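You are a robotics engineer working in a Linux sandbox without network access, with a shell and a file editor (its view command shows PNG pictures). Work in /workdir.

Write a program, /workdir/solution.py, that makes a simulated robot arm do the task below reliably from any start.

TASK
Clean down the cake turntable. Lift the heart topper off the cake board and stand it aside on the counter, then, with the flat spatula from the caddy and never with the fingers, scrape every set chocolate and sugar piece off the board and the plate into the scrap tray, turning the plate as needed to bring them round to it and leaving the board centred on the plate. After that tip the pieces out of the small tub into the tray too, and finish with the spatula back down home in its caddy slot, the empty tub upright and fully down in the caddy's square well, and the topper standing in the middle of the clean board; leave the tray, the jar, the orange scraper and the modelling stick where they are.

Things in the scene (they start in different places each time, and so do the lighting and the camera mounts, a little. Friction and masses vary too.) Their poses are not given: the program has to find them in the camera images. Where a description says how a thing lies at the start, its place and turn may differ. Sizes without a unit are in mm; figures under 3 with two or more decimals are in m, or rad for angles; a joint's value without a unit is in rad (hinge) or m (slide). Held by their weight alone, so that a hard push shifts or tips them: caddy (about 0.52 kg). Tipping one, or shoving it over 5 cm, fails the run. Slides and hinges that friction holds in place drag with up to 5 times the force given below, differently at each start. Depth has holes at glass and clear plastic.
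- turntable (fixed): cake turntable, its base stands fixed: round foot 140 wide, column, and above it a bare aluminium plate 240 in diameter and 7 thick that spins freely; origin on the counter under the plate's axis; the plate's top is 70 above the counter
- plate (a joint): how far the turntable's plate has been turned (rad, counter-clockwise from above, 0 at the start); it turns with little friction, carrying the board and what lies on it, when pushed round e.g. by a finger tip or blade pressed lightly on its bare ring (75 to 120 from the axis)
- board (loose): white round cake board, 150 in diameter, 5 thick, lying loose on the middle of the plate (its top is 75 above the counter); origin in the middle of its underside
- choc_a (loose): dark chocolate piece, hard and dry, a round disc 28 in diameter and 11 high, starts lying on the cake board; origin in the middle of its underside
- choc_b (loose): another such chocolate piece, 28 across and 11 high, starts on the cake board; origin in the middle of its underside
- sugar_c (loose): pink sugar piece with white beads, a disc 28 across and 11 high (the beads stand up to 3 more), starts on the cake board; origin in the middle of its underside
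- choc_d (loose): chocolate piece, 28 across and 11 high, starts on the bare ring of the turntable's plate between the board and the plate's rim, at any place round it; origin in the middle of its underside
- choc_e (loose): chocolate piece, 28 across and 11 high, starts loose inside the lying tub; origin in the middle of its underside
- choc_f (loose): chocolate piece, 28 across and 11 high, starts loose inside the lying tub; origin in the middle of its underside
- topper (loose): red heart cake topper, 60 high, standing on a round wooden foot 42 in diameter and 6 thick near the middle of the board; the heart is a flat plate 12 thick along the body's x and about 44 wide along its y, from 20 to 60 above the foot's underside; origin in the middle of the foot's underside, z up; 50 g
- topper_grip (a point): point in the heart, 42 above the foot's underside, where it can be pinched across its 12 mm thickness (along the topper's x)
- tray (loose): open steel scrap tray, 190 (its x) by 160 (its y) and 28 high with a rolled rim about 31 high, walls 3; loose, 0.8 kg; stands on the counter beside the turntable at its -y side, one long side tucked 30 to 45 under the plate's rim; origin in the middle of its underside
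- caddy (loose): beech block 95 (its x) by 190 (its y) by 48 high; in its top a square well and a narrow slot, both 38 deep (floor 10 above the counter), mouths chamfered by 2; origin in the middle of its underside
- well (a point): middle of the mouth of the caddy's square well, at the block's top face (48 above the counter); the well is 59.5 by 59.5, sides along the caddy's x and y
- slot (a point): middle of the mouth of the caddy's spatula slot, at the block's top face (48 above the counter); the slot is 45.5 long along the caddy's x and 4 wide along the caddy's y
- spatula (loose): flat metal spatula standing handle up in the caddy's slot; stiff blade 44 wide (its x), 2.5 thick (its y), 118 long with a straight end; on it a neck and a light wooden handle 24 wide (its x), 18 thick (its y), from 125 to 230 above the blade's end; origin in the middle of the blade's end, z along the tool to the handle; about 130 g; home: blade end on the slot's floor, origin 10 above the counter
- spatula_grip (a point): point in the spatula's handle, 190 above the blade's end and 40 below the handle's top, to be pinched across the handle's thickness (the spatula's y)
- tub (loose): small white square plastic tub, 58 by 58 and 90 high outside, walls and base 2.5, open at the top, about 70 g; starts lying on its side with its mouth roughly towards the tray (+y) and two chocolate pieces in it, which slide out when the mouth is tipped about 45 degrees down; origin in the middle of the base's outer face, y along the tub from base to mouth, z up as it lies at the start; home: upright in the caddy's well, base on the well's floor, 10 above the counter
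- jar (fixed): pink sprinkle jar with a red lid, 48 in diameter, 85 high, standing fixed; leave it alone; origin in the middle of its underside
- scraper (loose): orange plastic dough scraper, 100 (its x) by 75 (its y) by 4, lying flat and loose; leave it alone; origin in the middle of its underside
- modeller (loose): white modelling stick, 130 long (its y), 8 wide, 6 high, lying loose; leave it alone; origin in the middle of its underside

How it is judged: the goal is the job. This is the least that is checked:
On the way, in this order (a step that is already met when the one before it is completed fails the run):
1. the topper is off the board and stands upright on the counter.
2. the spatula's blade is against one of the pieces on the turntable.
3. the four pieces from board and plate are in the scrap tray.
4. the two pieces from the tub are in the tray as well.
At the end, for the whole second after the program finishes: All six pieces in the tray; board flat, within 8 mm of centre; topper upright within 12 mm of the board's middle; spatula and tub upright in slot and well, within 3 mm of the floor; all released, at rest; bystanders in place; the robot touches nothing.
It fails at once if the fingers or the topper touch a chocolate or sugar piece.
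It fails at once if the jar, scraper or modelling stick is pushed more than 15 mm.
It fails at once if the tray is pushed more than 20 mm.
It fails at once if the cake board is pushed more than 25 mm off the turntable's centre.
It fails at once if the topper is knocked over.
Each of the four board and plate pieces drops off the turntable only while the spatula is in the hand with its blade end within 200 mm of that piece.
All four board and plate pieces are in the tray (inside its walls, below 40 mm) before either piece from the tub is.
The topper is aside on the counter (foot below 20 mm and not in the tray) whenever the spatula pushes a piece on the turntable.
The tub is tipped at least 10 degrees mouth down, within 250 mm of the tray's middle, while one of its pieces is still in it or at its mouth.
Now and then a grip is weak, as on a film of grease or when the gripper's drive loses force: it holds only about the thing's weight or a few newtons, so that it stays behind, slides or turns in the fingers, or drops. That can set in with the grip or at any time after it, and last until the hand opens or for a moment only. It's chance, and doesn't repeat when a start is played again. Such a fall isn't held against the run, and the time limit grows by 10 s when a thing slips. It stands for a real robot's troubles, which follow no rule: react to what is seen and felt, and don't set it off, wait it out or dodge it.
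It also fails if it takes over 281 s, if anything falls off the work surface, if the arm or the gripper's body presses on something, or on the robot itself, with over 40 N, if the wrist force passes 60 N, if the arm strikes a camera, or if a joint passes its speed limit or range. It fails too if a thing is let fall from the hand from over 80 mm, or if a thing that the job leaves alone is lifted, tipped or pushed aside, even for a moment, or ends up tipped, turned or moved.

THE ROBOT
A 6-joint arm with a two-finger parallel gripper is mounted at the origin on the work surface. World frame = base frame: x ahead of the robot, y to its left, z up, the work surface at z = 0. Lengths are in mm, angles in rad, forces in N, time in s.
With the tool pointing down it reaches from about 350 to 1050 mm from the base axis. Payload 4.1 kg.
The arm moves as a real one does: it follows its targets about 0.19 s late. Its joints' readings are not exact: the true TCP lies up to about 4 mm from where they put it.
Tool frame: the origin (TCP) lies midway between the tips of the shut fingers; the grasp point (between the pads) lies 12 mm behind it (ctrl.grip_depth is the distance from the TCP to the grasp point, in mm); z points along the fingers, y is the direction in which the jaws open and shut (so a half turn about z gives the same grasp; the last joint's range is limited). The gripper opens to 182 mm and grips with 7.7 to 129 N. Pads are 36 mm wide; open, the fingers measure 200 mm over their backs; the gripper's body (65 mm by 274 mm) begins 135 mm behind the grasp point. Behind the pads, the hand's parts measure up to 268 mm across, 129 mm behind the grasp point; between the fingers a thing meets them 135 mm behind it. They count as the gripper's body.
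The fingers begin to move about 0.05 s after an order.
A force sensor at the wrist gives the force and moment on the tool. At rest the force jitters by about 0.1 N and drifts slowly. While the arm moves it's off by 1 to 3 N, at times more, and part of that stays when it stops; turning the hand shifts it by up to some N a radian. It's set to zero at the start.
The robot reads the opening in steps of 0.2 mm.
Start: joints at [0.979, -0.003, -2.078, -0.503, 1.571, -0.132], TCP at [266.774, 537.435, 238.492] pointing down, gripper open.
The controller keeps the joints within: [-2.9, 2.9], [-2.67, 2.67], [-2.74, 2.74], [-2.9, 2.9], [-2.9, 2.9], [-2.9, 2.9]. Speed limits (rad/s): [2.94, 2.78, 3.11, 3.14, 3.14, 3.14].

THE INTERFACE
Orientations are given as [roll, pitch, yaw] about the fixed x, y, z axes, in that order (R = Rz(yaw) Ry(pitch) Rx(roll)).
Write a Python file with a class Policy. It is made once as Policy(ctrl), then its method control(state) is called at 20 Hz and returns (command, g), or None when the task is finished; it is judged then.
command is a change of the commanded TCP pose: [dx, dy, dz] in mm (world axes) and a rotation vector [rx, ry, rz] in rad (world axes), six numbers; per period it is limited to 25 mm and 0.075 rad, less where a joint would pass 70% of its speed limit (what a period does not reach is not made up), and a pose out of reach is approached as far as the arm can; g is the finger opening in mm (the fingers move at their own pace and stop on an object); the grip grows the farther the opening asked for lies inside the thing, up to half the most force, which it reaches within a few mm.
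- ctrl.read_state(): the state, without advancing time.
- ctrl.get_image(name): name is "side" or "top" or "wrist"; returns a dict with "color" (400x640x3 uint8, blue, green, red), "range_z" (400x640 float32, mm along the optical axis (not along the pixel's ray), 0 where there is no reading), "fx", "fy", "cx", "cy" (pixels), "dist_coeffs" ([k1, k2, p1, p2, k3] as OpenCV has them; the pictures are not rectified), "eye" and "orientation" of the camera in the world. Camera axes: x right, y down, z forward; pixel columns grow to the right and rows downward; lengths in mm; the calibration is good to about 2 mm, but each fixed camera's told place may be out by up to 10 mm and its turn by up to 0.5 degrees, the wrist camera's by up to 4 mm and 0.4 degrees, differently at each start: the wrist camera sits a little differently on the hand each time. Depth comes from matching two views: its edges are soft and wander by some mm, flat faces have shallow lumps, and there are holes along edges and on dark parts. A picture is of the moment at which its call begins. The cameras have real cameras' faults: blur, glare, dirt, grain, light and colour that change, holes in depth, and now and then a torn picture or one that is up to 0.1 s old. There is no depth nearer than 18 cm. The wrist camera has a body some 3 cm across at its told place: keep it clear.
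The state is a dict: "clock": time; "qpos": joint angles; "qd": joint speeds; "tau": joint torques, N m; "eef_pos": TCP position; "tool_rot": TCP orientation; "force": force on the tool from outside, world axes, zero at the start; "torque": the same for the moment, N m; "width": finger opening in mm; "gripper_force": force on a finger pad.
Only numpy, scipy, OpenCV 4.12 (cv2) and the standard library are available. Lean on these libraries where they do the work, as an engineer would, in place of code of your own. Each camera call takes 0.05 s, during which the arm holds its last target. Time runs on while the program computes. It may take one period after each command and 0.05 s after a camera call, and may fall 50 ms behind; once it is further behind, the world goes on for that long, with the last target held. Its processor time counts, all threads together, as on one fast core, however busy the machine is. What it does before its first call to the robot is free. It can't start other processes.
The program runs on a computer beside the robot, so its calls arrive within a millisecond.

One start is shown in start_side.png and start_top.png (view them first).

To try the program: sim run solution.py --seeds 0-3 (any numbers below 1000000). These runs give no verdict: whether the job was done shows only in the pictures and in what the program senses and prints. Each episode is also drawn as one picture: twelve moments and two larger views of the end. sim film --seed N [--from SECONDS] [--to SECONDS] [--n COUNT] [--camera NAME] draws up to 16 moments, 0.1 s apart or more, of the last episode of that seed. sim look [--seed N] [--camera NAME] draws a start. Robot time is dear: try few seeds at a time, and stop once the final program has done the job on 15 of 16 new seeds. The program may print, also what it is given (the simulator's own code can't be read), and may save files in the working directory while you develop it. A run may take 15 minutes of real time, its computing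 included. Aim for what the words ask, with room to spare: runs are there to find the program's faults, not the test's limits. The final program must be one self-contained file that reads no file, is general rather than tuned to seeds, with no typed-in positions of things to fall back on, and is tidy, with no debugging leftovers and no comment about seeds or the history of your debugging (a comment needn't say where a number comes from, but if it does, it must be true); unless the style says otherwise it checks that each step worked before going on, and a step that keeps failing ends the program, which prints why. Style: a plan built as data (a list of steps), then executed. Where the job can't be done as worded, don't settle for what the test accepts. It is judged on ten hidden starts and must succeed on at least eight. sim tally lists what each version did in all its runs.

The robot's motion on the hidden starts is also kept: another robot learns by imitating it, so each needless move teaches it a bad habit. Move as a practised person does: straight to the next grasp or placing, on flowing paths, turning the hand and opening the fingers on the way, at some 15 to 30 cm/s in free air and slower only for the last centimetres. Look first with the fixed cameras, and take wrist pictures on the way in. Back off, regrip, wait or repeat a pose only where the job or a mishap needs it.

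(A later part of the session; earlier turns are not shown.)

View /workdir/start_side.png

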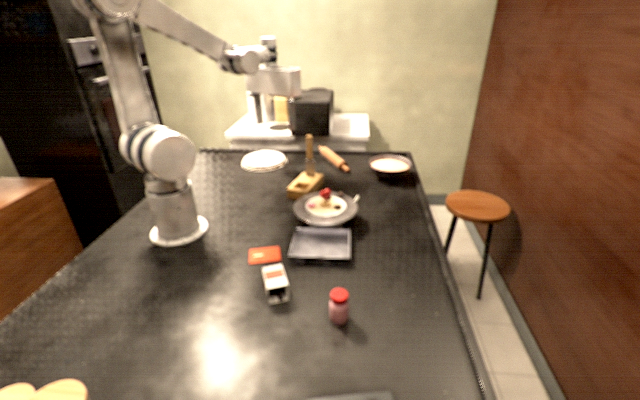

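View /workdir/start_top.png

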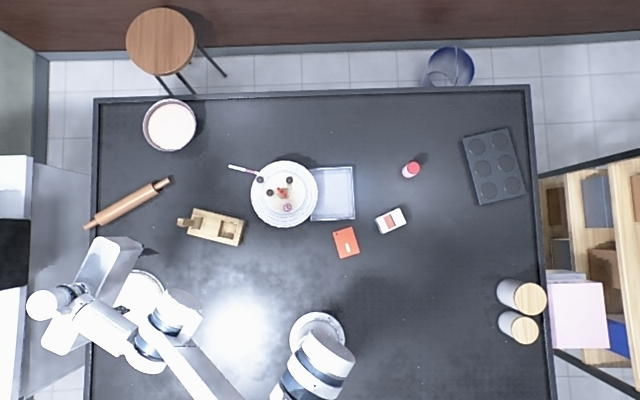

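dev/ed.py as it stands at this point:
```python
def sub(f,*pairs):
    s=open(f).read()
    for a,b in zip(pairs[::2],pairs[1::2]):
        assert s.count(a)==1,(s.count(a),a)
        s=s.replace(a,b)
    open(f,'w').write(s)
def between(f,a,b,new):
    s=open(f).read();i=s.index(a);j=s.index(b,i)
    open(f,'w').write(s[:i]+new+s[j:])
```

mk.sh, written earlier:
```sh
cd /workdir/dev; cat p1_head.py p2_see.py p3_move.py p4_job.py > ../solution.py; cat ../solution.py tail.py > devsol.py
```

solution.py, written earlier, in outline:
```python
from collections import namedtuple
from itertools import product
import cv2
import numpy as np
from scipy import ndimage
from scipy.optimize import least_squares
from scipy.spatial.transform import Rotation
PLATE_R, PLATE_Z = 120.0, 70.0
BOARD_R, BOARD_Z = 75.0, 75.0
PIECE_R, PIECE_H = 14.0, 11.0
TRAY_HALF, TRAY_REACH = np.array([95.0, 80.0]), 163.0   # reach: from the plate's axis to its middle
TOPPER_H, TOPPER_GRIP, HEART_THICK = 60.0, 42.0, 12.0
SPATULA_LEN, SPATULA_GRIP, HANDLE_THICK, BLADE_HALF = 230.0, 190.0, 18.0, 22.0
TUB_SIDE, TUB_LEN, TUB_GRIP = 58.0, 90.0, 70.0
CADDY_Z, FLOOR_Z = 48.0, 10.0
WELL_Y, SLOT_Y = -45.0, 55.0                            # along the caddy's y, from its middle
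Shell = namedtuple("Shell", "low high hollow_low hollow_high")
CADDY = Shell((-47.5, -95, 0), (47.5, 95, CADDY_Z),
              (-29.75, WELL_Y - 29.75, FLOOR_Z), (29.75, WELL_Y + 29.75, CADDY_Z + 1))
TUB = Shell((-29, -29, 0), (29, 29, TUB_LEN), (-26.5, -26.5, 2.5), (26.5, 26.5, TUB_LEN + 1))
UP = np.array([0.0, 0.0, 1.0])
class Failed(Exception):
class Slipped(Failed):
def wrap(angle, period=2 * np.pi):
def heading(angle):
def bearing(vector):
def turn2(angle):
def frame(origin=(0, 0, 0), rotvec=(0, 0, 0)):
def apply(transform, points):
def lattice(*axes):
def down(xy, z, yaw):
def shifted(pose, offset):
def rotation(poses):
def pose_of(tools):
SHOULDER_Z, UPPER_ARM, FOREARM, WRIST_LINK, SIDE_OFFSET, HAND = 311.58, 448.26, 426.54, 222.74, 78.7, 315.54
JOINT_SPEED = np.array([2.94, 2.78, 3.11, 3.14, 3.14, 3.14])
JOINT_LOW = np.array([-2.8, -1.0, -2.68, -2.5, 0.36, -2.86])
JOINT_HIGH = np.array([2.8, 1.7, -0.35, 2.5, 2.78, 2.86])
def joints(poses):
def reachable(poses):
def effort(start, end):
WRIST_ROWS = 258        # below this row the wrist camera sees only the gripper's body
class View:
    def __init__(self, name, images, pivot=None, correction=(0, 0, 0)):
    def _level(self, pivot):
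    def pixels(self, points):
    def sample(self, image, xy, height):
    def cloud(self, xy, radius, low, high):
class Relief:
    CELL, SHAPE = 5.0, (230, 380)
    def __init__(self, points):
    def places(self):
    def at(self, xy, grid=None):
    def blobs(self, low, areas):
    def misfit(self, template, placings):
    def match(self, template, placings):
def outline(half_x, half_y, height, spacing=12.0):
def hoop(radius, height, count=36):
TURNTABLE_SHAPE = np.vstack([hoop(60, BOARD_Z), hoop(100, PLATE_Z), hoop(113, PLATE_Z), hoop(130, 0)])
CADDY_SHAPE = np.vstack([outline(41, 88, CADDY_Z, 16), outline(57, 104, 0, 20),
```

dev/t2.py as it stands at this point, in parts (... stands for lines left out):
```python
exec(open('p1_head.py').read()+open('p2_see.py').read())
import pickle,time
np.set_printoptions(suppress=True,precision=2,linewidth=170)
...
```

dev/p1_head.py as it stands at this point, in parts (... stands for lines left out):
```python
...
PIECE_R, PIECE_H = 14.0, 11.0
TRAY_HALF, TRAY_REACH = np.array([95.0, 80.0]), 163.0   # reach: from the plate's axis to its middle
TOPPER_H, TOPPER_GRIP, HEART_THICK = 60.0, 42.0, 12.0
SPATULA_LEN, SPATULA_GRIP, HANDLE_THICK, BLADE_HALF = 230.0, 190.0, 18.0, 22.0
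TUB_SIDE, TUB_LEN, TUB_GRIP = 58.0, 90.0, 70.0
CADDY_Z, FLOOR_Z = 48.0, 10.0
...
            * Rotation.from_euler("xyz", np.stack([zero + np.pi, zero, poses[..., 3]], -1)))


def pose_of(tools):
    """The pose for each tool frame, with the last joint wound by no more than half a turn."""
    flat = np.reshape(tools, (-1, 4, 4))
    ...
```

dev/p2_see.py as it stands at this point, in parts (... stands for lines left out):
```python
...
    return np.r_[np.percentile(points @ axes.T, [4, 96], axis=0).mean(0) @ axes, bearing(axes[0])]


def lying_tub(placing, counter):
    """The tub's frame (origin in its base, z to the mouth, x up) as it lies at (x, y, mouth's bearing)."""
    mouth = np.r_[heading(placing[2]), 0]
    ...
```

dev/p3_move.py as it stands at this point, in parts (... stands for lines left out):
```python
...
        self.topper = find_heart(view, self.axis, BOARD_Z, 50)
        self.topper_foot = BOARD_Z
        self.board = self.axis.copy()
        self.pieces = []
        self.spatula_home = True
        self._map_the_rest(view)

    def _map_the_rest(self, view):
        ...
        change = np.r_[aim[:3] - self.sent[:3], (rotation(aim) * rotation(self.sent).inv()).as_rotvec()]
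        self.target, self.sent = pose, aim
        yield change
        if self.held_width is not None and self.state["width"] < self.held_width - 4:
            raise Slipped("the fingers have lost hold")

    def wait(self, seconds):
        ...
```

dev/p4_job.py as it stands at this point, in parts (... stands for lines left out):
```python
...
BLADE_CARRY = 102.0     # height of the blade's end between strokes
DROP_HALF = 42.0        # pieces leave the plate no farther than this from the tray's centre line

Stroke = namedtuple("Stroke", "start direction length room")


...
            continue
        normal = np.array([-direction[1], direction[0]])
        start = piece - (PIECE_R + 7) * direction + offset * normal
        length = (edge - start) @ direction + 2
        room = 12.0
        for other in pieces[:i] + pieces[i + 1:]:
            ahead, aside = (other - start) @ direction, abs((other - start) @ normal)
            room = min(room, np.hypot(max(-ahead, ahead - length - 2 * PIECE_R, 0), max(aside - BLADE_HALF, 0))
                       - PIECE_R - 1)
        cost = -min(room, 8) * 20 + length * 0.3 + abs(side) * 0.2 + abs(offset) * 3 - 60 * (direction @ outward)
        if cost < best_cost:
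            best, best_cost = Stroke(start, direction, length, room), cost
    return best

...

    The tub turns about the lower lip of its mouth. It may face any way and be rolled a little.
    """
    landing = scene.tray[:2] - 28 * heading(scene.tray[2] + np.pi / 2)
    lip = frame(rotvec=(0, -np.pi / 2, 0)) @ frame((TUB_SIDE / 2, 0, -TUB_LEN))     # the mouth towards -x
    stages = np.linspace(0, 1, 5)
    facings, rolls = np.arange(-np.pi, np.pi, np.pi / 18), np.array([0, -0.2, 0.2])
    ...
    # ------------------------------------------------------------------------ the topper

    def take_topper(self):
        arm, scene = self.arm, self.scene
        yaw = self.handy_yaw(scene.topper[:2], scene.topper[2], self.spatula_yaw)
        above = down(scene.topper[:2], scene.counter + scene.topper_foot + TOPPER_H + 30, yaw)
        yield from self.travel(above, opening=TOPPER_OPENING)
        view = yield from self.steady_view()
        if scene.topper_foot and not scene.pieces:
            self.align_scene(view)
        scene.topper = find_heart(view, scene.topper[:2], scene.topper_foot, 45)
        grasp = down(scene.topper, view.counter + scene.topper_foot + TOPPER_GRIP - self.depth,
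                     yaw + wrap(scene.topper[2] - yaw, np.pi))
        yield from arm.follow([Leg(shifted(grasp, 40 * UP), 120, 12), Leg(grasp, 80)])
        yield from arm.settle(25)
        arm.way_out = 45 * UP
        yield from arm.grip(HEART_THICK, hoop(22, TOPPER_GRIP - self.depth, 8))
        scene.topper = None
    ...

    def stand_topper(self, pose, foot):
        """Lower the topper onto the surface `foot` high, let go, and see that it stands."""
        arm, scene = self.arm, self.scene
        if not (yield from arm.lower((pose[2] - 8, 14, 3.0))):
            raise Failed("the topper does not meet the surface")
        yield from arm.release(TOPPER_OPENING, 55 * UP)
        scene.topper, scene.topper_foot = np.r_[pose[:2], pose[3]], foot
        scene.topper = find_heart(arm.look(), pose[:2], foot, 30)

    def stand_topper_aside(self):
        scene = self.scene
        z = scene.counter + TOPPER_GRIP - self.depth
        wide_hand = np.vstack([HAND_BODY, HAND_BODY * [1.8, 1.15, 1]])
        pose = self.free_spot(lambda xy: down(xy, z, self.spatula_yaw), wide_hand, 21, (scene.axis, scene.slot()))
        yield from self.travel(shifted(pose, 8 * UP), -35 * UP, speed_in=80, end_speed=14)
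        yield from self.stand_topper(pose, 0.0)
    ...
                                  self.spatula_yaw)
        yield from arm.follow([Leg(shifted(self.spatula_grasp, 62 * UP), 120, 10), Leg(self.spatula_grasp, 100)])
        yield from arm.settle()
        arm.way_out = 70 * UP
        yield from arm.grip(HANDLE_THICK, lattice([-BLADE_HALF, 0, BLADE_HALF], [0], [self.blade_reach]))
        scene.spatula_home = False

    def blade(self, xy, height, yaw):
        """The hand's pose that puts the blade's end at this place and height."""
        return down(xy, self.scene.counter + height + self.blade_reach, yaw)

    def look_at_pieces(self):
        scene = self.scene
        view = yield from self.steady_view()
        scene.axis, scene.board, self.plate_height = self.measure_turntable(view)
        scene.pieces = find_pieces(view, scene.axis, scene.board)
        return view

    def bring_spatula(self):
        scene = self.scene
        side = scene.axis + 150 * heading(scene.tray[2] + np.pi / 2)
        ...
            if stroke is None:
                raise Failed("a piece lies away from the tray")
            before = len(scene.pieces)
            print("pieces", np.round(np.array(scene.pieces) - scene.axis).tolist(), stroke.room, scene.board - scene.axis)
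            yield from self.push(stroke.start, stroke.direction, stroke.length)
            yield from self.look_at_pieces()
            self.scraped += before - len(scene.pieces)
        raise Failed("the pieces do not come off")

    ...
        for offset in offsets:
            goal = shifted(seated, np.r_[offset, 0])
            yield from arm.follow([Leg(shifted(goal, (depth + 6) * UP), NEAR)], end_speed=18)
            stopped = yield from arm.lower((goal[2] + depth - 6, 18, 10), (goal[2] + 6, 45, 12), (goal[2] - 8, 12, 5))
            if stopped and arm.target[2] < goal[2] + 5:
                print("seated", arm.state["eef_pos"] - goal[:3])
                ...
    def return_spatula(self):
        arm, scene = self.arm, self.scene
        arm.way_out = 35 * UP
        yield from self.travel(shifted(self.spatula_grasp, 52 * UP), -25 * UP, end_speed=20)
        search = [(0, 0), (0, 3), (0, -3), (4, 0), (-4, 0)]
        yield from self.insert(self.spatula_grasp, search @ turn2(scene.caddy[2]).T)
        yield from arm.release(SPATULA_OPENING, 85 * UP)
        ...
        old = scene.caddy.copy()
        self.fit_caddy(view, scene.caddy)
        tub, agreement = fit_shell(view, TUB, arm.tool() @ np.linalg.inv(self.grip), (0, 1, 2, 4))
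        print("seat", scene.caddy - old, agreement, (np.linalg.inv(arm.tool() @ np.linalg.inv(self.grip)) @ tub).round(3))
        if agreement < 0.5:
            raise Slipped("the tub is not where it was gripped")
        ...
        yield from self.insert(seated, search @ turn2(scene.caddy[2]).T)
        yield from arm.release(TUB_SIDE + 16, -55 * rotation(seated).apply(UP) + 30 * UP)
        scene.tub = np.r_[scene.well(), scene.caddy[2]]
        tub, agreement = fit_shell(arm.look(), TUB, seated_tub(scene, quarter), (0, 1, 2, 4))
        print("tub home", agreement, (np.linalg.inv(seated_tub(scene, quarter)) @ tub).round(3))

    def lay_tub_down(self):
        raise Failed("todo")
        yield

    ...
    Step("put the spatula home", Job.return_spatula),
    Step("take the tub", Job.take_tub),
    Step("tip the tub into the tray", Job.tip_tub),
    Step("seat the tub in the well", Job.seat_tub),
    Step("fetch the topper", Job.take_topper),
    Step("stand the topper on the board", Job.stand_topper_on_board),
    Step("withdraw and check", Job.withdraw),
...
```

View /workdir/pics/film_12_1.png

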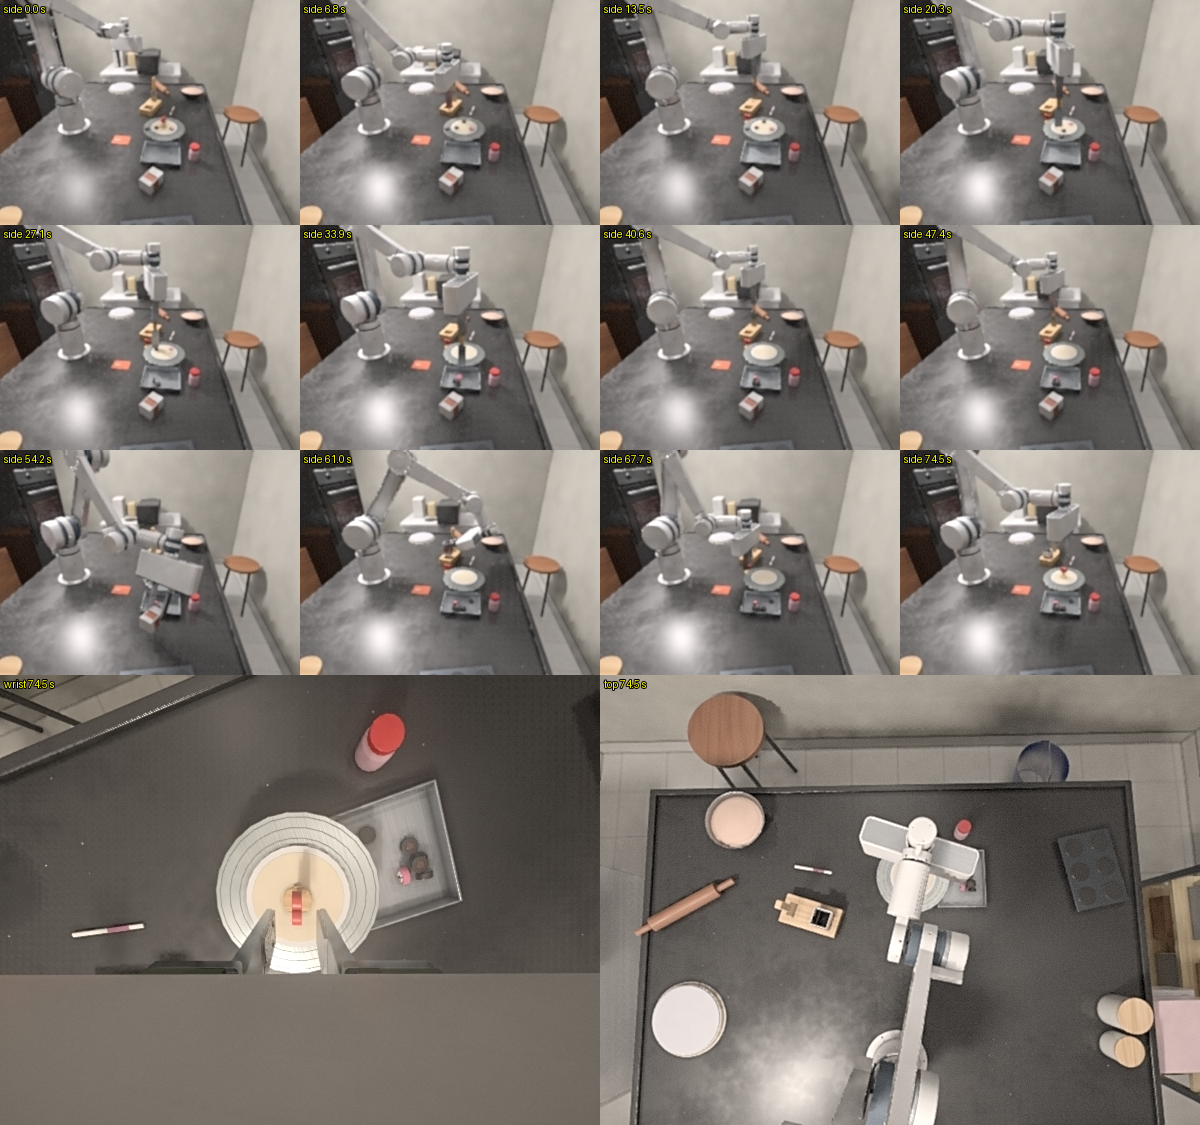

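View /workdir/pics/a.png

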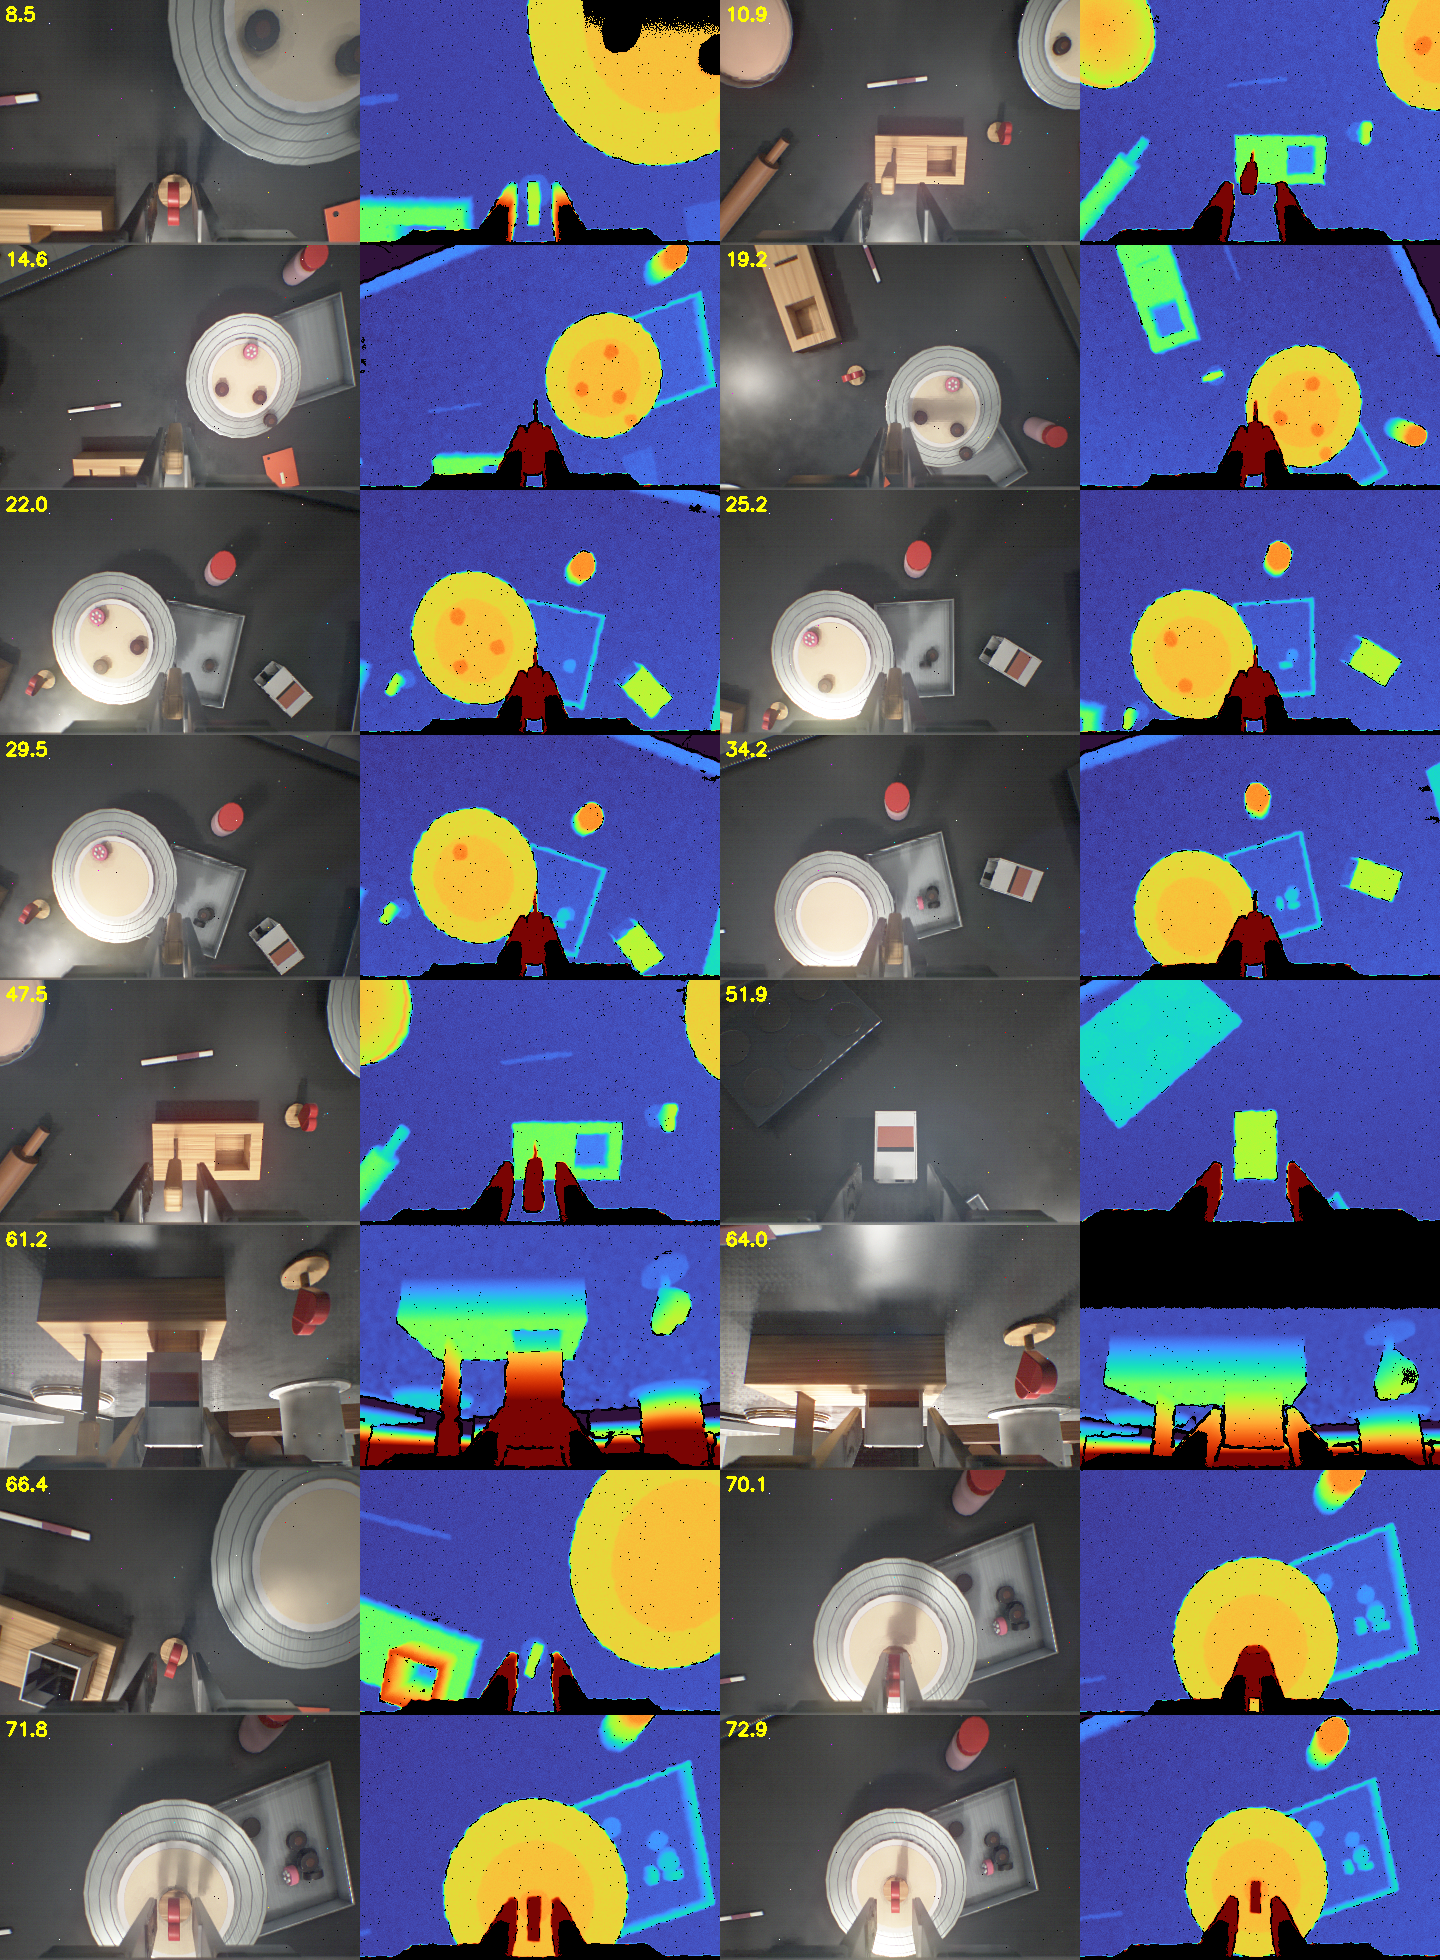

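```bash
cd /workdir/dev; cat > h.py <<'E'
import sys;sys.path.insert(0,'..')
from solution import *
import pickle,glob,os
np.set_printoptions(suppress=True,precision=2,linewidth=190)
f=sorted(glob.glob('../data/run_*'),key=os.path.getmtime)[-1]
log,ims,off=pickle.load(open(f,'rb'))
cv=np.zeros((1100,1700,3),np.uint8);k=0
for n,st,im in ims:
    if n=='wrist' and (14<st['clock']<35 or 69<st['clock']<71):
        T=frame(st['eef_pos'],Rotation.from_euler('xyz',st['tool_rot']).as_rotvec())
        v=View('wrist',[im],st['eef_pos'],T[:3,:3]@off);near=v.depth<460
        p=apply(np.linalg.inv(T)@v.told,v.rays[near]*v.depth[near,None]);p=p[(abs(p[:,1])<(4 if k<6 else 2))&(abs(p[:,0])<40)]
        ox=120+240*k;k+=1
        for x in(-12,12,22):cv2.line(cv,(ox+x*4,0),(ox+x*4,1100),(70,70,70))
        for z in(-51.5,53.5,60.5,178.5):cv2.line(cv,(ox-100,int(300+z*4)),(ox+100,int(300+z*4)),(70,70,70))
        for q in p:cv2.circle(cv,(int(ox+q[0]*4),int(300+q[2]*4)),1,(0,255,0) if abs(q[1])<1.3 else (0,140,255))
cv2.imwrite('../pics/a.png',cv)
E
python3 h.py
```

View /workdir/pics/a.png

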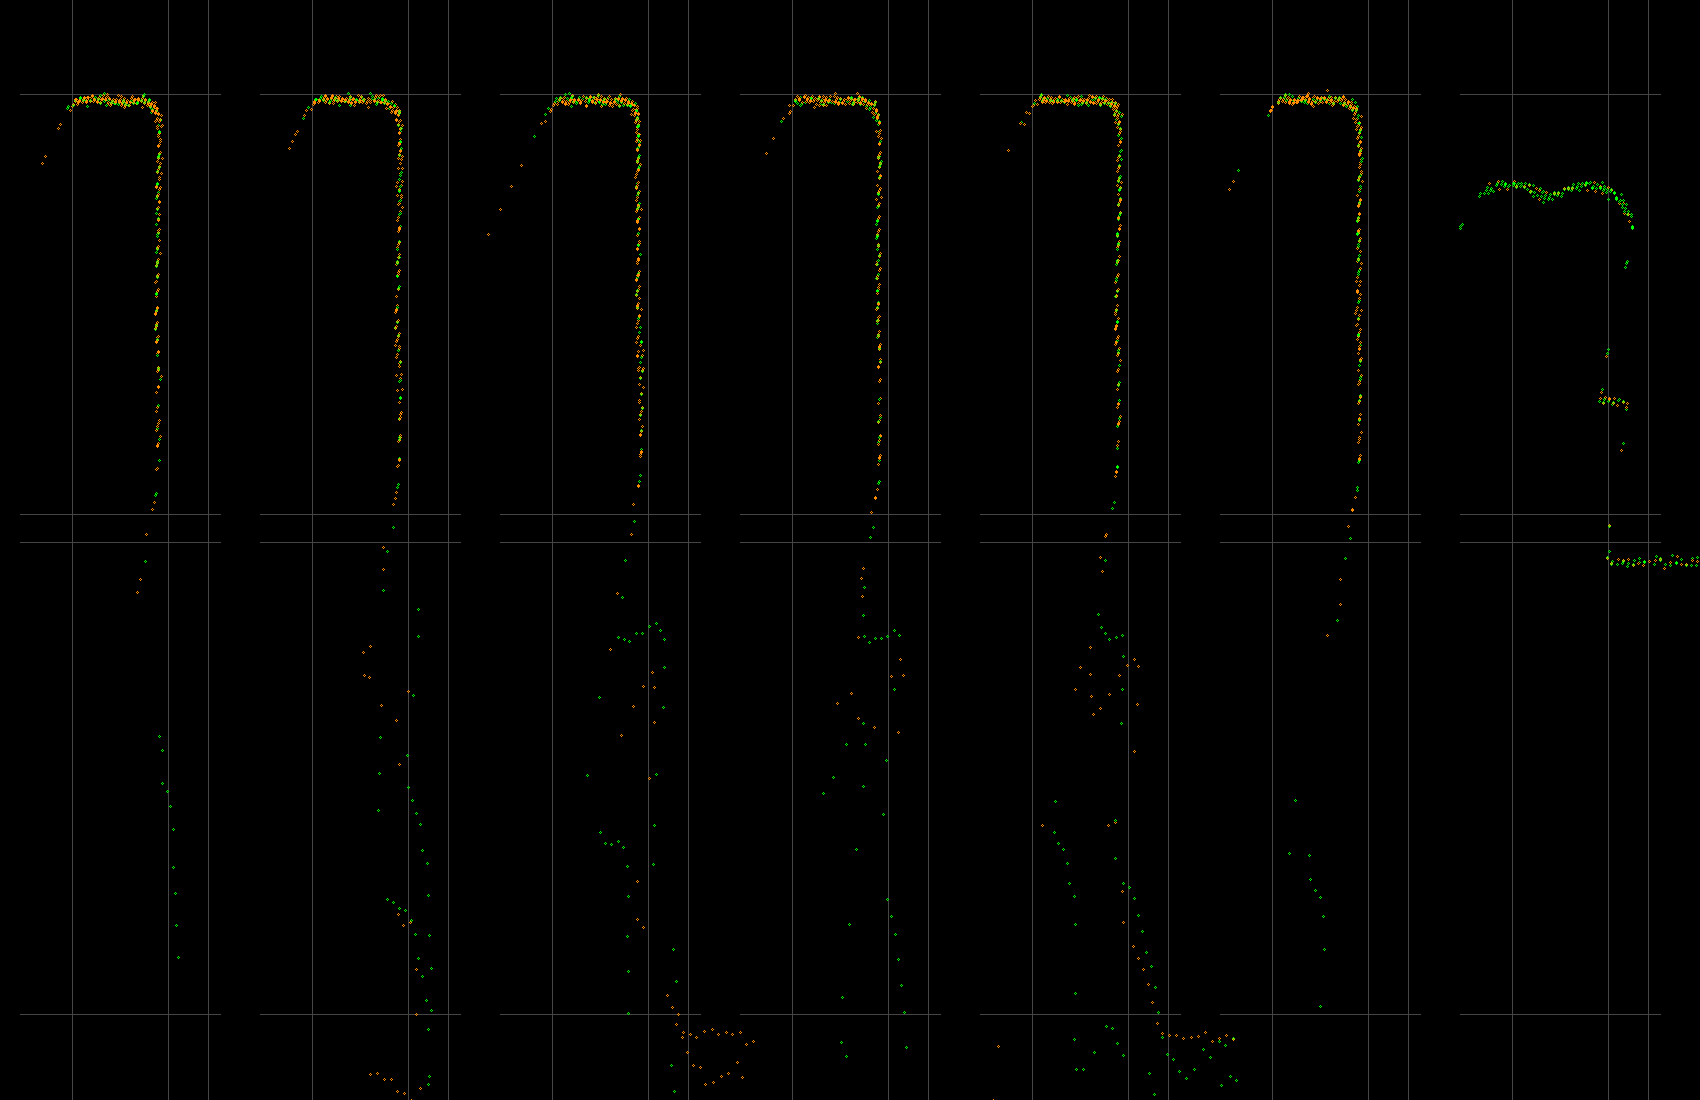

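```bash
cd /workdir/dev; python3 - <<'E'
from ed import *
sub('p1_head.py','def pose_of(tools)','''def frame_of(pose):
    return frame(pose[:3], rotation(pose).as_rotvec())


def pose_of(tools)''')
sub('p2_see.py','def lying_tub(','''def find_handle(points):
    """The spatula's frame in the tool's, from the top and the front face of its handle."""
    points = points[(np.abs(points[:, 1]) < 4) & (points[:, 2] < 45) & (np.abs(points[:, 0]) < 60)]
    if len(points) < 60:
        return None
    top = np.percentile(points[:, 2], 15)
    face = points[points[:, 2] > top + 9]
    for band in (12, 4, 1.5):
        if len(face) < 15:
            return None
        line = np.polyfit(face[:, 2], face[:, 0], 1)
        face = face[np.abs(np.polyval(line, face[:, 2]) - face[:, 0]) < band]
    turn = frame(rotvec=(0, np.arctan(line[0]), 0))
    local = apply(turn.T, points)
    front = np.median(apply(turn.T, face)[:, 0])
    end = local[(local[:, 0] < front - 4) & (local[:, 0] > front - 18), 2]
    if len(end) < 20:
        return None
    return turn @ frame((front - HANDLE_WIDE / 2, 0, np.median(end) + SPATULA_LEN))


def lying_tub(''')
sub('p1_head.py','SPATULA_LEN, SPATULA_GRIP, HANDLE_THICK, BLADE_HALF = 230.0, 190.0, 18.0, 22.0','SPATULA_LEN, SPATULA_GRIP, BLADE_HALF = 230.0, 190.0, 22.0\nHANDLE_WIDE, HANDLE_THICK = 24.0, 18.0')
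sub('p3_move.py','''        self.pieces = []
''','''        self.pieces = []
        self.drops = []                 # where along the tray's length pieces have left the plate
''','''        if self.held_width is not None and self.state["width"] < self.held_width - 4:
''','''        if self.held_width is not None and self.state["gripper_force"] < 45:
            print("WEAK", self.state["clock"], self.state["gripper_force"], self.state["width"])
        if self.held_width is not None and self.state["width"] < self.held_width - 4:
''')
sub('p4_job.py','"start direction length room"','"start direction length side"',
'length = (edge - start) @ direction + 2','length = (edge - start) @ direction - 6',
'''        cost = -min(room, 8) * 20 + length * 0.3 + abs(side) * 0.2 + abs(offset) * 3 - 60 * (direction @ outward)
''','''        crowding = sum(max(30 - abs(side - drop), 0) for drop in scene.drops)
        cost = (-20 * min(room, 8) + 0.3 * length + 0.4 * crowding + 0.1 * abs(side) + 3 * abs(offset)
                - 60 * (direction @ outward))
''','Stroke(start, direction, length, room)','Stroke(start, direction, length, side)',
'stroke.room, scene.board','stroke.side, scene.board',
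'''            yield from self.push(stroke.start, stroke.direction, stroke.length)
''','''            yield from self.push(stroke.start, stroke.direction, stroke.length)
            scene.drops.append(stroke.side)
''',
'''    landing = scene.tray[:2] - 28 * heading(scene.tray[2] + np.pi / 2)
''','''    side = min((0, -30, 30), key=lambda s: sum(max(40 - abs(s - drop), 0) for drop in scene.drops))
    landing = scene.tray[:2] + turn2(scene.tray[2]) @ [side, -28]
''',
'''        arm.way_out = 70 * UP
''','''        arm.way_out = 90 * UP
''','''        scene.spatula_home = False
''','''        scene.spatula_home = False
        view = arm.look()
        self.fit_caddy(view, scene.caddy)
        self.caddy_at_grasp, self.handle_at_grasp = scene.caddy, find_handle(arm.in_hand(view))
        print("handle", self.handle_at_grasp[:3, 3], self.handle_at_grasp[0, 2] * 57.3)
''','''        scene.pieces = find_pieces(view, scene.axis, scene.board)
''','''        scene.pieces = find_pieces(view, scene.axis, scene.board)
        h = find_handle(self.arm.in_hand(view))
        print("   handle", None if h is None else (h[:3, 3], round(h[0, 2] * 57.3, 2)))
''','''        yield from self.travel(shifted(self.spatula_grasp, 52 * UP), -25 * UP, end_speed=20)
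''','''        yield from self.travel(shifted(self.spatula_grasp, 55 * UP), -25 * UP, speed_in=90)
        view = yield from self.steady_view()
        self.fit_caddy(view, scene.caddy)
        h = find_handle(self.arm.in_hand(view))
        print("caddy moved", (scene.caddy - self.caddy_at_grasp) * [1, 1, 57.3], None if h is None else (h[:3, 3], round(h[0, 2] * 57.3, 2)))
''','(goal[2] + 6, 45, 12), (goal[2] - 8, 12, 5))','(goal[2] + 4, 45, 12), (goal[2] - 6, 9, 4))',
'''        tub, agreement = fit_shell(arm.look(), TUB, seated_tub(scene, quarter), (0, 1, 2, 4))
        print("tub home", agreement, (np.linalg.inv(seated_tub(scene, quarter)) @ tub).round(3))
''','''
    def check_tub(self):
        """Glance down into the tub on the way to the topper."""
        scene = self.scene
        yaw = self.handy_yaw(scene.topper[:2], scene.topper[2], self.spatula_yaw)
        yield from self.travel(down(scene.well() - 50 * heading(yaw), scene.counter + 150, yaw), opening=TOPPER_OPENING)
        view = yield from self.steady_view()
        inside = view.cloud(scene.well(), 45, -10, 150)
        inside[:, :2] = (inside[:, :2] - scene.well()) @ turn2(scene.caddy[2])
        floor = inside[np.abs(inside[:, :2]).max(1) < 16, 2]
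        print("in tub", len(floor), np.percentile(floor, [5, 25, 50, 75, 95]), np.percentile(inside[:, 2], [90, 95, 99]))
''','''    Step("fetch the topper",''','''    Step("look into the tub", Job.check_tub),
    Step("fetch the topper",''',
'''(np.linalg.inv(arm.tool() @ np.linalg.inv(self.grip)) @ tub).round(3))''','''(np.linalg.inv(arm.tool() @ np.linalg.inv(self.grip)) @ tub)[:3, 2:].T.ravel())''')
between('p4_job.py','        raise Failed("todo")','    # -------','''        arm, scene = self.arm, self.scene
        points = np.vstack([HAND_BODY, hoop(75, -30, 12)])

        def pose_at(xy):
            return pose_of(lying_tub(np.r_[xy, bearing(xy) + np.pi / 2], scene.counter) @ self.grip)
        pose = self.free_spot(pose_at, points, 50, (arm.target[:2], scene.well()))
        yield from self.travel(shifted(pose, 9 * UP), -35 * UP, speed_in=80, end_speed=12)
        yield from arm.lower((pose[2] - 8, 12, 3.0))
        tub = frame_of(pose) @ np.linalg.inv(self.grip)
        scene.tub = np.r_[apply(tub, (0, 0, TUB_LEN / 2))[:2], bearing(tub[:2, 2])]
        yield from arm.release(TUB_SIDE + 16, 70 * UP)

''')
sub('p4_job.py','Job.seat_tub)','Job.seat_tub, "take the tub")')
E
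sh mk.sh; cd ..; time sim run dev/devsol.py --seeds 2-5
```

```text
seed 2: ran (74.34 s, 0.14 s of it while the program computed)
  peaks (forces smoothed over 0.04 s; joint_speed as a share of its limit): {'wrist_N': 50.74, 'joint_speed': 0.53}
  printed:
    0.0 s: look round
    0.4 s: lift the topper
    5.1 s: stand the topper aside
    8.3 s: take the spatula
    handle [ -4.05   0.   179.61] -0.5477772241160025
    12.3 s: bring the spatula to the plate
       handle (array([ -2.99,   0.  , 179.67]), np.float64(-0.32))
    14.5 s: turn the plate
    touch 0.5252651786538536 -0.9732338607169866
       handle (array([ -2.8 ,   0.  , 179.66]), np.float64(-0.23))
    19.1 s: scrape the pieces into the tray
    pieces [[28.0, 35.0], [-41.0, 29.0], [40.0, -92.0], [42.0, -27.0]] 0.0 [-1.94 -0.65]
       handle (array([ -2.76,   0.  , 179.66]), np.float64(-0.23))
    pieces [[-40.0, 32.0], [29.0, 38.0], [42.0, -25.0]] 31.5 [-1.13  2.03]
       handle (array([ -0.9 ,   0.  , 179.63]), np.float64(0.34))
    pieces [[-40.0, 34.0], [29.0, 38.0]] -31.5 [-1.58  2.77]
       handle (array([ -2.71,   0.  , 179.75]), np.float64(-0.17))
    pieces [[28.0, 40.0]] 42.0 [-1.47  2.19]
       handle (array([ -4.03,   0.  , 179.66]), np.float64(-0.55))
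    33.6 s: put the spatula home
    caddy moved [-1.03 -0.17  0.47] (array([ -2.42,   0.  , 179.8 ]), np.float64(-0.14))
    blocked [ 1.27  0.82 38.28]
    blocked [ 1.3   0.94 38.44]
    blocked [ 1.67  0.72 38.21]
    blocked [ 1.75  1.19 38.23]
    blocked [ 1.26  1.07 38.16]
    41.8 s: could not put the spatula home: it does not go into the caddy
    41.8 s: put the spatula home
    caddy moved [-1.04 -0.43  0.44] (array([ -2.33,   0.  , 179.7 ]), np.float64(-0.05))
    seated [0.72 0.   0.46]
    handle top 546 240.13017756432438
    45.4 s: take the tub
    tub [25.    0.   92.86] [ 437.02 -309.95    1.62] 0.9587432561091717 0.067653276
    50.9 s: tip the tub into the tray
    pour [ 619.13 -193.51  103.73   -1.92   -1.36    0.5 ] [[ 0.03  0.81 -1.43  0.58  0.4   2.84]] 0
    55.5 s: seat the tub in the well
    seat [-1.26 -0.77  0.01] 0.9126856036152357 [-0.    0.    1.   -1.23  0.28 -0.08]
    seated [ 0.1   0.08 -0.3 ]
    61.5 s: look into the tub
    in tub 384 [11.82 12.65 13.24 13.77 14.51] [89.33 93.75 96.63]
    64.0 s: fetch the topper
    68.2 s: stand the topper on the board
    71.8 s: withdraw and check
    final [-0.09  1.19] [ 0.72 -0.32]
    LOG 221797_8315
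seed 3: ran (72.5 s, 0.15 s of it while the program computed)
  peaks (forces smoothed over 0.04 s; joint_speed as a share of its limit): {'wrist_N': 44.62, 'joint_speed': 0.53}
  printed:
    0.0 s: look round
    0.5 s: lift the topper
    4.5 s: stand the topper aside
    WEAK 4.65 36.3418323174119 11.988
    WEAK 4.7 19.911317713558674 11.988
    WEAK 4.75 18.561011385172606 11.988
    WEAK 4.8 18.411076683551073 11.988
    WEAK 4.85 18.393124155700207 11.988
    WEAK 4.9 18.392044119536877 11.988
    WEAK 4.95 18.390993531793356 11.988
    WEAK 5.0 18.390619978308678 11.988
    WEAK 5.05 18.390439711511135 11.988
    WEAK 5.1 18.38989259675145 11.988
    WEAK 5.15 18.39037925004959 11.988
    WEAK 5.2 18.38988298550248 11.988
    WEAK 5.25 18.389122132211924 11.988
    WEAK 5.3 18.387758396565914 11.988
    WEAK 5.35 18.386727087199688 11.988
    WEAK 5.4 18.385805189609528 11.988
    WEAK 5.45 18.38548231869936 11.988
    WEAK 5.5 18.385022934526205 11.988
    WEAK 5.55 18.385295290499926 11.988
    WEAK 5.6 18.38447704911232 11.988
    WEAK 5.65 18.384593222290277 11.988
    WEAK 5.7 18.384467102587223 11.988
    WEAK 5.75 18.384269177913666 11.988
    WEAK 5.8 18.38429259136319 11.988
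    WEAK 5.85 18.384622782468796 11.988
    WEAK 5.9 18.384974598884583 11.988
    WEAK 5.95 18.385738469660282 11.988
    WEAK 6.0 18.38681196793914 11.988
    WEAK 6.05 18.387590311467648 11.988
    WEAK 6.1 18.388330824673176 11.988
    WEAK 6.15 18.38891062885523 11.988
    WEAK 6.2 18.39005822315812 11.988
    WEAK 6.25 18.389624767005444 11.988
    WEAK 6.3 18.39025966823101 11.988
    WEAK 6.35 18.39023357257247 11.988
    WEAK 6.4 18.390704579651356 11.988
    WEAK 6.45 18.39099146425724 11.988
    WEAK 6.5 18.39161580428481 11.988
    WEAK 6.55 18.39160457253456 11.988
    WEAK 6.6 18.39098062366247 11.988
    WEAK 6.65 18.391039241105318 11.988
    WEAK 6.7 18.39106058701873 11.988
    WEAK 6.75 18.391462583094835 11.988
    WEAK 6.8 18.391090147197247 11.988
    WEAK 6.85 18.391288686543703 11.988
    WEAK 6.9 18.39140597730875 11.988
    WEAK 6.95 18.391440734267235 11.988
    WEAK 7.0 18.39108880609274 11.988
    WEAK 7.05 18.39115647599101 11.988
    WEAK 7.1 18.390845116227865 11.988
    WEAK 7.15 18.390913624316454 11.988
    WEAK 7.2 18.391115572303534 11.988
    WEAK 7.25 18.39079750701785 11.988
    WEAK 7.3 18.39067803695798 11.988
    WEAK 7.35 18.391218669712543 11.988
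    WEAK 7.4 18.391142785549164 11.988
    WEAK 7.45 18.391020745038986 11.988
    WEAK 7.5 18.39122649282217 11.988
    WEAK 7.55 18.390702847391367 11.988
    WEAK 7.6 18.390935249626637 11.988
    WEAK 7.65 18.391249870124557 11.988
    8.0 s: take the spatula
    handle [ -2.94   0.   178.87] -0.3462042872032052
    12.1 s: bring the spatula to the plate
       handle (array([ -2.33,   0.  , 178.74]), np.float64(-0.21))
    14.2 s: turn the plate
    touch 0.8460006233535182 -2.4266285942270853
       handle (array([ -3.15,   0.  , 178.76]), np.float64(-0.35))
    20.8 s: scrape the pieces into the tray
    pieces [[21.0, -97.0], [37.0, 30.0], [-54.0, -8.0], [-5.0, -40.0]] 0.0 [ 0.75 -0.28]
       handle (array([ -2.22,   0.  , 178.76]), np.float64(-0.19))
    pieces [[-3.0, -40.0], [-52.0, -6.0], [40.0, 30.0]] -31.5 [2.9  1.32]
       handle (array([ -2.37,   0.  , 178.83]), np.float64(-0.19))
    pieces [[-51.0, -8.0], [41.0, 28.0]] 42.0 [2.8  0.28]
       handle (array([ -2.62,   0.  , 178.88]), np.float64(-0.32))
    pieces [[-52.0, -7.0]] -42.0 [2.31 1.58]
       handle (array([ -2.  ,   0.  , 178.98]), np.float64(-0.08))
    35.2 s: put the spatula home
    caddy moved [-0.69  0.18  0.54] (array([ -1.91,   0.  , 178.85]), np.float64(-0.03))
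    blocked [ 1.28  0.46 38.33]
    blocked [ 1.89  1.56 38.44]
    blocked [ 1.01  0.41 38.19]
    seated [ 0.69 -0.07  0.5 ]
    handle top 549 240.5898088050342
    43.6 s: take the tub
    tub [  25.      0.   -179.77] [ 405.51 -456.84   -3.14] 0.9653307888040712 0.37730062
    50.1 s: tip the tub into the tray
    pour [ 579.17 -136.06  109.86    1.05    1.25   -0.72] [[-0.9   0.57 -1.89  0.37  2.75 -2.84]] 0
    WEAK 50.2 36.33943319320679 57.942
    WEAK 50.25 12.271013706922531 57.942
    WEAK 50.3 10.653381049633026 57.942
    WEAK 50.35 10.481860041618347 57.942
    55.5 s: seat the tub in the well
    seat [ 2.43  0.71 -0.02] 0.9043170103092784 [ 0.05  0.    1.   -5.3   0.68  1.18]
    seated [ 0.33 -0.22 -0.07]
    61.2 s: look into the tub
    in tub 312 [11.81 12.6  13.03 13.51 14.31] [90.01 93.47 96.39]
    63.5 s: fetch the topper
    66.3 s: stand the topper on the board
    70.0 s: withdraw and check
    final [ 2.45 -0.55] [ 0.31 -0.09]
    LOG 221797_8317
seed 4: ran (81.62 s, 0.12 s of it while the program computed)
  peaks (forces smoothed over 0.04 s; joint_speed as a share of its limit): {'wrist_N': 38.18, 'joint_speed': 0.54}
  printed:
    0.0 s: look round
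    0.4 s: lift the topper
    4.6 s: stand the topper aside
    7.8 s: take the spatula
    handle [ -1.66   0.   179.88] 0.05601904722917898
    11.8 s: bring the spatula to the plate
       handle (array([ -3.93,   0.  , 180.03]), np.float64(-0.54))
    14.0 s: turn the plate
    touch 0.668627905420891 -1.7815762235227843
       handle (array([ -2.85,   0.  , 179.95]), np.float64(-0.3))
    18.6 s: scrape the pieces into the tray
    pieces [[3.0, 48.0], [-47.0, 0.0], [15.0, -44.0], [39.0, -88.0]] 0.0 [-0.05  0.11]
       handle (array([ -3.74,   0.  , 179.99]), np.float64(-0.51))
    pieces [[0.0, 48.0], [-50.0, 0.0], [12.0, -44.0]] -31.5 [-1.47  0.06]
       handle (array([ -4.76,   0.  , 180.15]), np.float64(-0.77))
    pieces [[-48.0, 0.0], [2.0, 47.0]] 31.5 [-0.18 -0.16]
       handle (array([ -5.21,   0.  , 179.81]), np.float64(-0.97))
    pieces [[-48.0, 2.0]] -42.0 [-0.43  1.46]
       handle (array([ -4.3 ,   0.  , 179.79]), np.float64(-0.73))
    32.8 s: put the spatula home
    caddy moved [-0.22 -0.04  0.37] (array([ -6.22,   0.  , 179.81]), np.float64(-1.24))
    blocked [ 1.04  0.95 38.49]
    blocked [ 1.68  1.69 38.55]
    blocked [ 1.17  0.44 38.41]
    blocked [ 1.65  1.69 38.49]
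    blocked [ 0.49  0.89 38.41]
    41.1 s: could not put the spatula home: it does not go into the caddy
    41.1 s: put the spatula home
    caddy moved [-0.61 -1.    0.56] (array([ -4.  ,   0.  , 179.79]), np.float64(-0.5))
    blocked [ 1.35  0.48 38.37]
    blocked [ 1.37  1.86 38.47]
    blocked [ 0.66  0.1  37.51]
    blocked [ 1.57  1.53 38.45]
    blocked [ 0.39  0.76 38.46]
    47.5 s: could not put the spatula home: it does not go into the caddy
    47.5 s: put the spatula home
    caddy moved [-1.31 -2.04  0.59] (array([ -5.07,   0.  , 179.88]), np.float64(-0.71))
    blocked [ 1.04  0.3  38.59]
    blocked [ 1.3   1.82 38.47]
    seated [0.72 0.08 0.57]
    handle top 558 240.12830233761346
    53.1 s: take the tub
    tub [  25.      0.   -145.66] [ 358.58 -412.18   -2.54] 0.9575914535448365 0.34
    59.9 s: tip the tub into the tray
    pour [661.28 -24.6  103.22   1.3    1.44  -0.24] [[-0.61  0.77 -1.52  0.6   2.68 -2.81]] 0
    66.3 s: seat the tub in the well
    seat [-3.68 -1.06  0.  ] 0.9048073861827444 [ 0.    0.    1.   -1.07  0.24 -1.05]
    seated [ 0.07  0.11 -0.85]
    72.1 s: look into the tub
    in tub 388 [11.75 12.64 13.2  13.75 14.43] [89.27 93.41 97.03]
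    74.9 s: fetch the topper
    79.7 s: stand the topper on the board
    WEAK 79.8167 8.68035634746775 11.988
    WEAK 79.8667 2.6617947535123676 11.988
    WEAK 79.9167 2.254539665300399 11.988
    WEAK 79.9667 2.212812485157656 11.988
    WEAK 80.0167 2.208151686555766 11.988
    WEAK 80.0667 2.2073638616780045 11.988
    WEAK 80.1167 2.2066604187693883 11.988
    WEAK 80.1667 2.073873393237591 11.988
    WEAK 80.2167 0.0 6.66
    80.2 s: could not stand the topper on the board: the fingers have lost hold
    Giving up.
    LOG 221797_8319
seed 5: ran (75.52 s, 0.12 s of it while the program computed)
  peaks (forces smoothed over 0.04 s; joint_speed as a share of its limit): {'wrist_N': 47.34, 'joint_speed': 0.54}
  printed:
    0.0 s: look round
    0.4 s: lift the topper
    5.4 s: stand the topper aside
    9.1 s: take the spatula
    handle [ -0.06   0.   178.96] 0.5454975885516697
    13.1 s: bring the spatula to the plate
       handle (array([ -0.07,   0.  , 178.93]), np.float64(0.49))
    15.3 s: turn the plate
    touch 0.5773561588746929 -0.9393775561804827
       handle (array([ -0.94,   0.  , 178.9 ]), np.float64(0.31))
    21.4 s: scrape the pieces into the tray
    pieces [[-47.0, -24.0], [-20.0, 45.0], [5.0, -99.0], [37.0, -30.0]] 10.5 [-2.22  2.6 ]
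       handle (array([ -1.86,   0.  , 178.89]), np.float64(0.11))
    pieces [[-18.0, 46.0], [-44.0, -24.0], [40.0, -27.0]] 42.0 [1.51 3.85]
       handle (array([ -1.96,   0.  , 178.81]), np.float64(-0.06))
    pieces [[-43.0, -23.0], [-16.0, 47.0]] -42.0 [1.62 4.5 ]
       handle (array([ -1.4,   0. , 178.9]), np.float64(0.17))
    pieces [[-17.0, 45.0]] -10.5 [0.81 3.81]
       handle (array([ -4.02,   0.  , 178.87]), np.float64(-0.6))
    36.0 s: put the spatula home
    caddy moved [-1.04  0.09  0.24] (array([ -1.67,   0.  , 178.95]), np.float64(0.04))
    blocked [ 1.4   0.33 38.16]
    blocked [ 1.36  0.42 38.35]
    blocked [ 1.16  0.43 38.16]
    blocked [ 1.07  1.2  38.26]
    blocked [ 1.39  0.88 38.22]
    44.0 s: could not put the spatula home: it does not go into the caddy
    44.0 s: put the spatula home
    caddy moved [-0.52  0.07  0.37] (array([ -4.95,   0.  , 178.85]), np.float64(-0.85))
    seated [ 0.74 -0.29  0.43]
    handle top 601 240.81319921887732
    47.6 s: take the tub
    tub [25.    0.    4.97] [ 495.67 -242.77    0.09] 0.9697828139754485 0.36956522
    53.5 s: tip the tub into the tray
    pour [ 637.61 -263.12  106.85   -2.     -1.26    0.74] [[-0.09  0.96 -1.14  0.79  0.45  2.8 ]] 0
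    58.3 s: seat the tub in the well
    seat [-2.48 -0.19  0.01] 0.9111638954869359 [-0.01 -0.    1.    0.34  0.47 -0.61]
    seated [ 0.08  0.04 -0.32]
    64.1 s: look into the tub
    in tub 361 [12.24 12.91 13.41 13.98 14.77] [90.07 93.61 97.09]
    66.4 s: fetch the topper
    69.3 s: stand the topper on the board
    73.0 s: withdraw and check
    final [1.89 2.34] [ 0.75 -0.74]
    LOG 221797_8318
seed 2 drawn, picture: /workdir/pics/film_16_2.png
seed 3 drawn, picture: /workdir/pics/film_16_3.png
seed 4 drawn, picture: /workdir/pics/film_16_4.png
seed 5 drawn, picture: /workdir/pics/film_16_5.png
4 run

real	2m37.590s
user	0m0.038s
sys	0m0.005s
```

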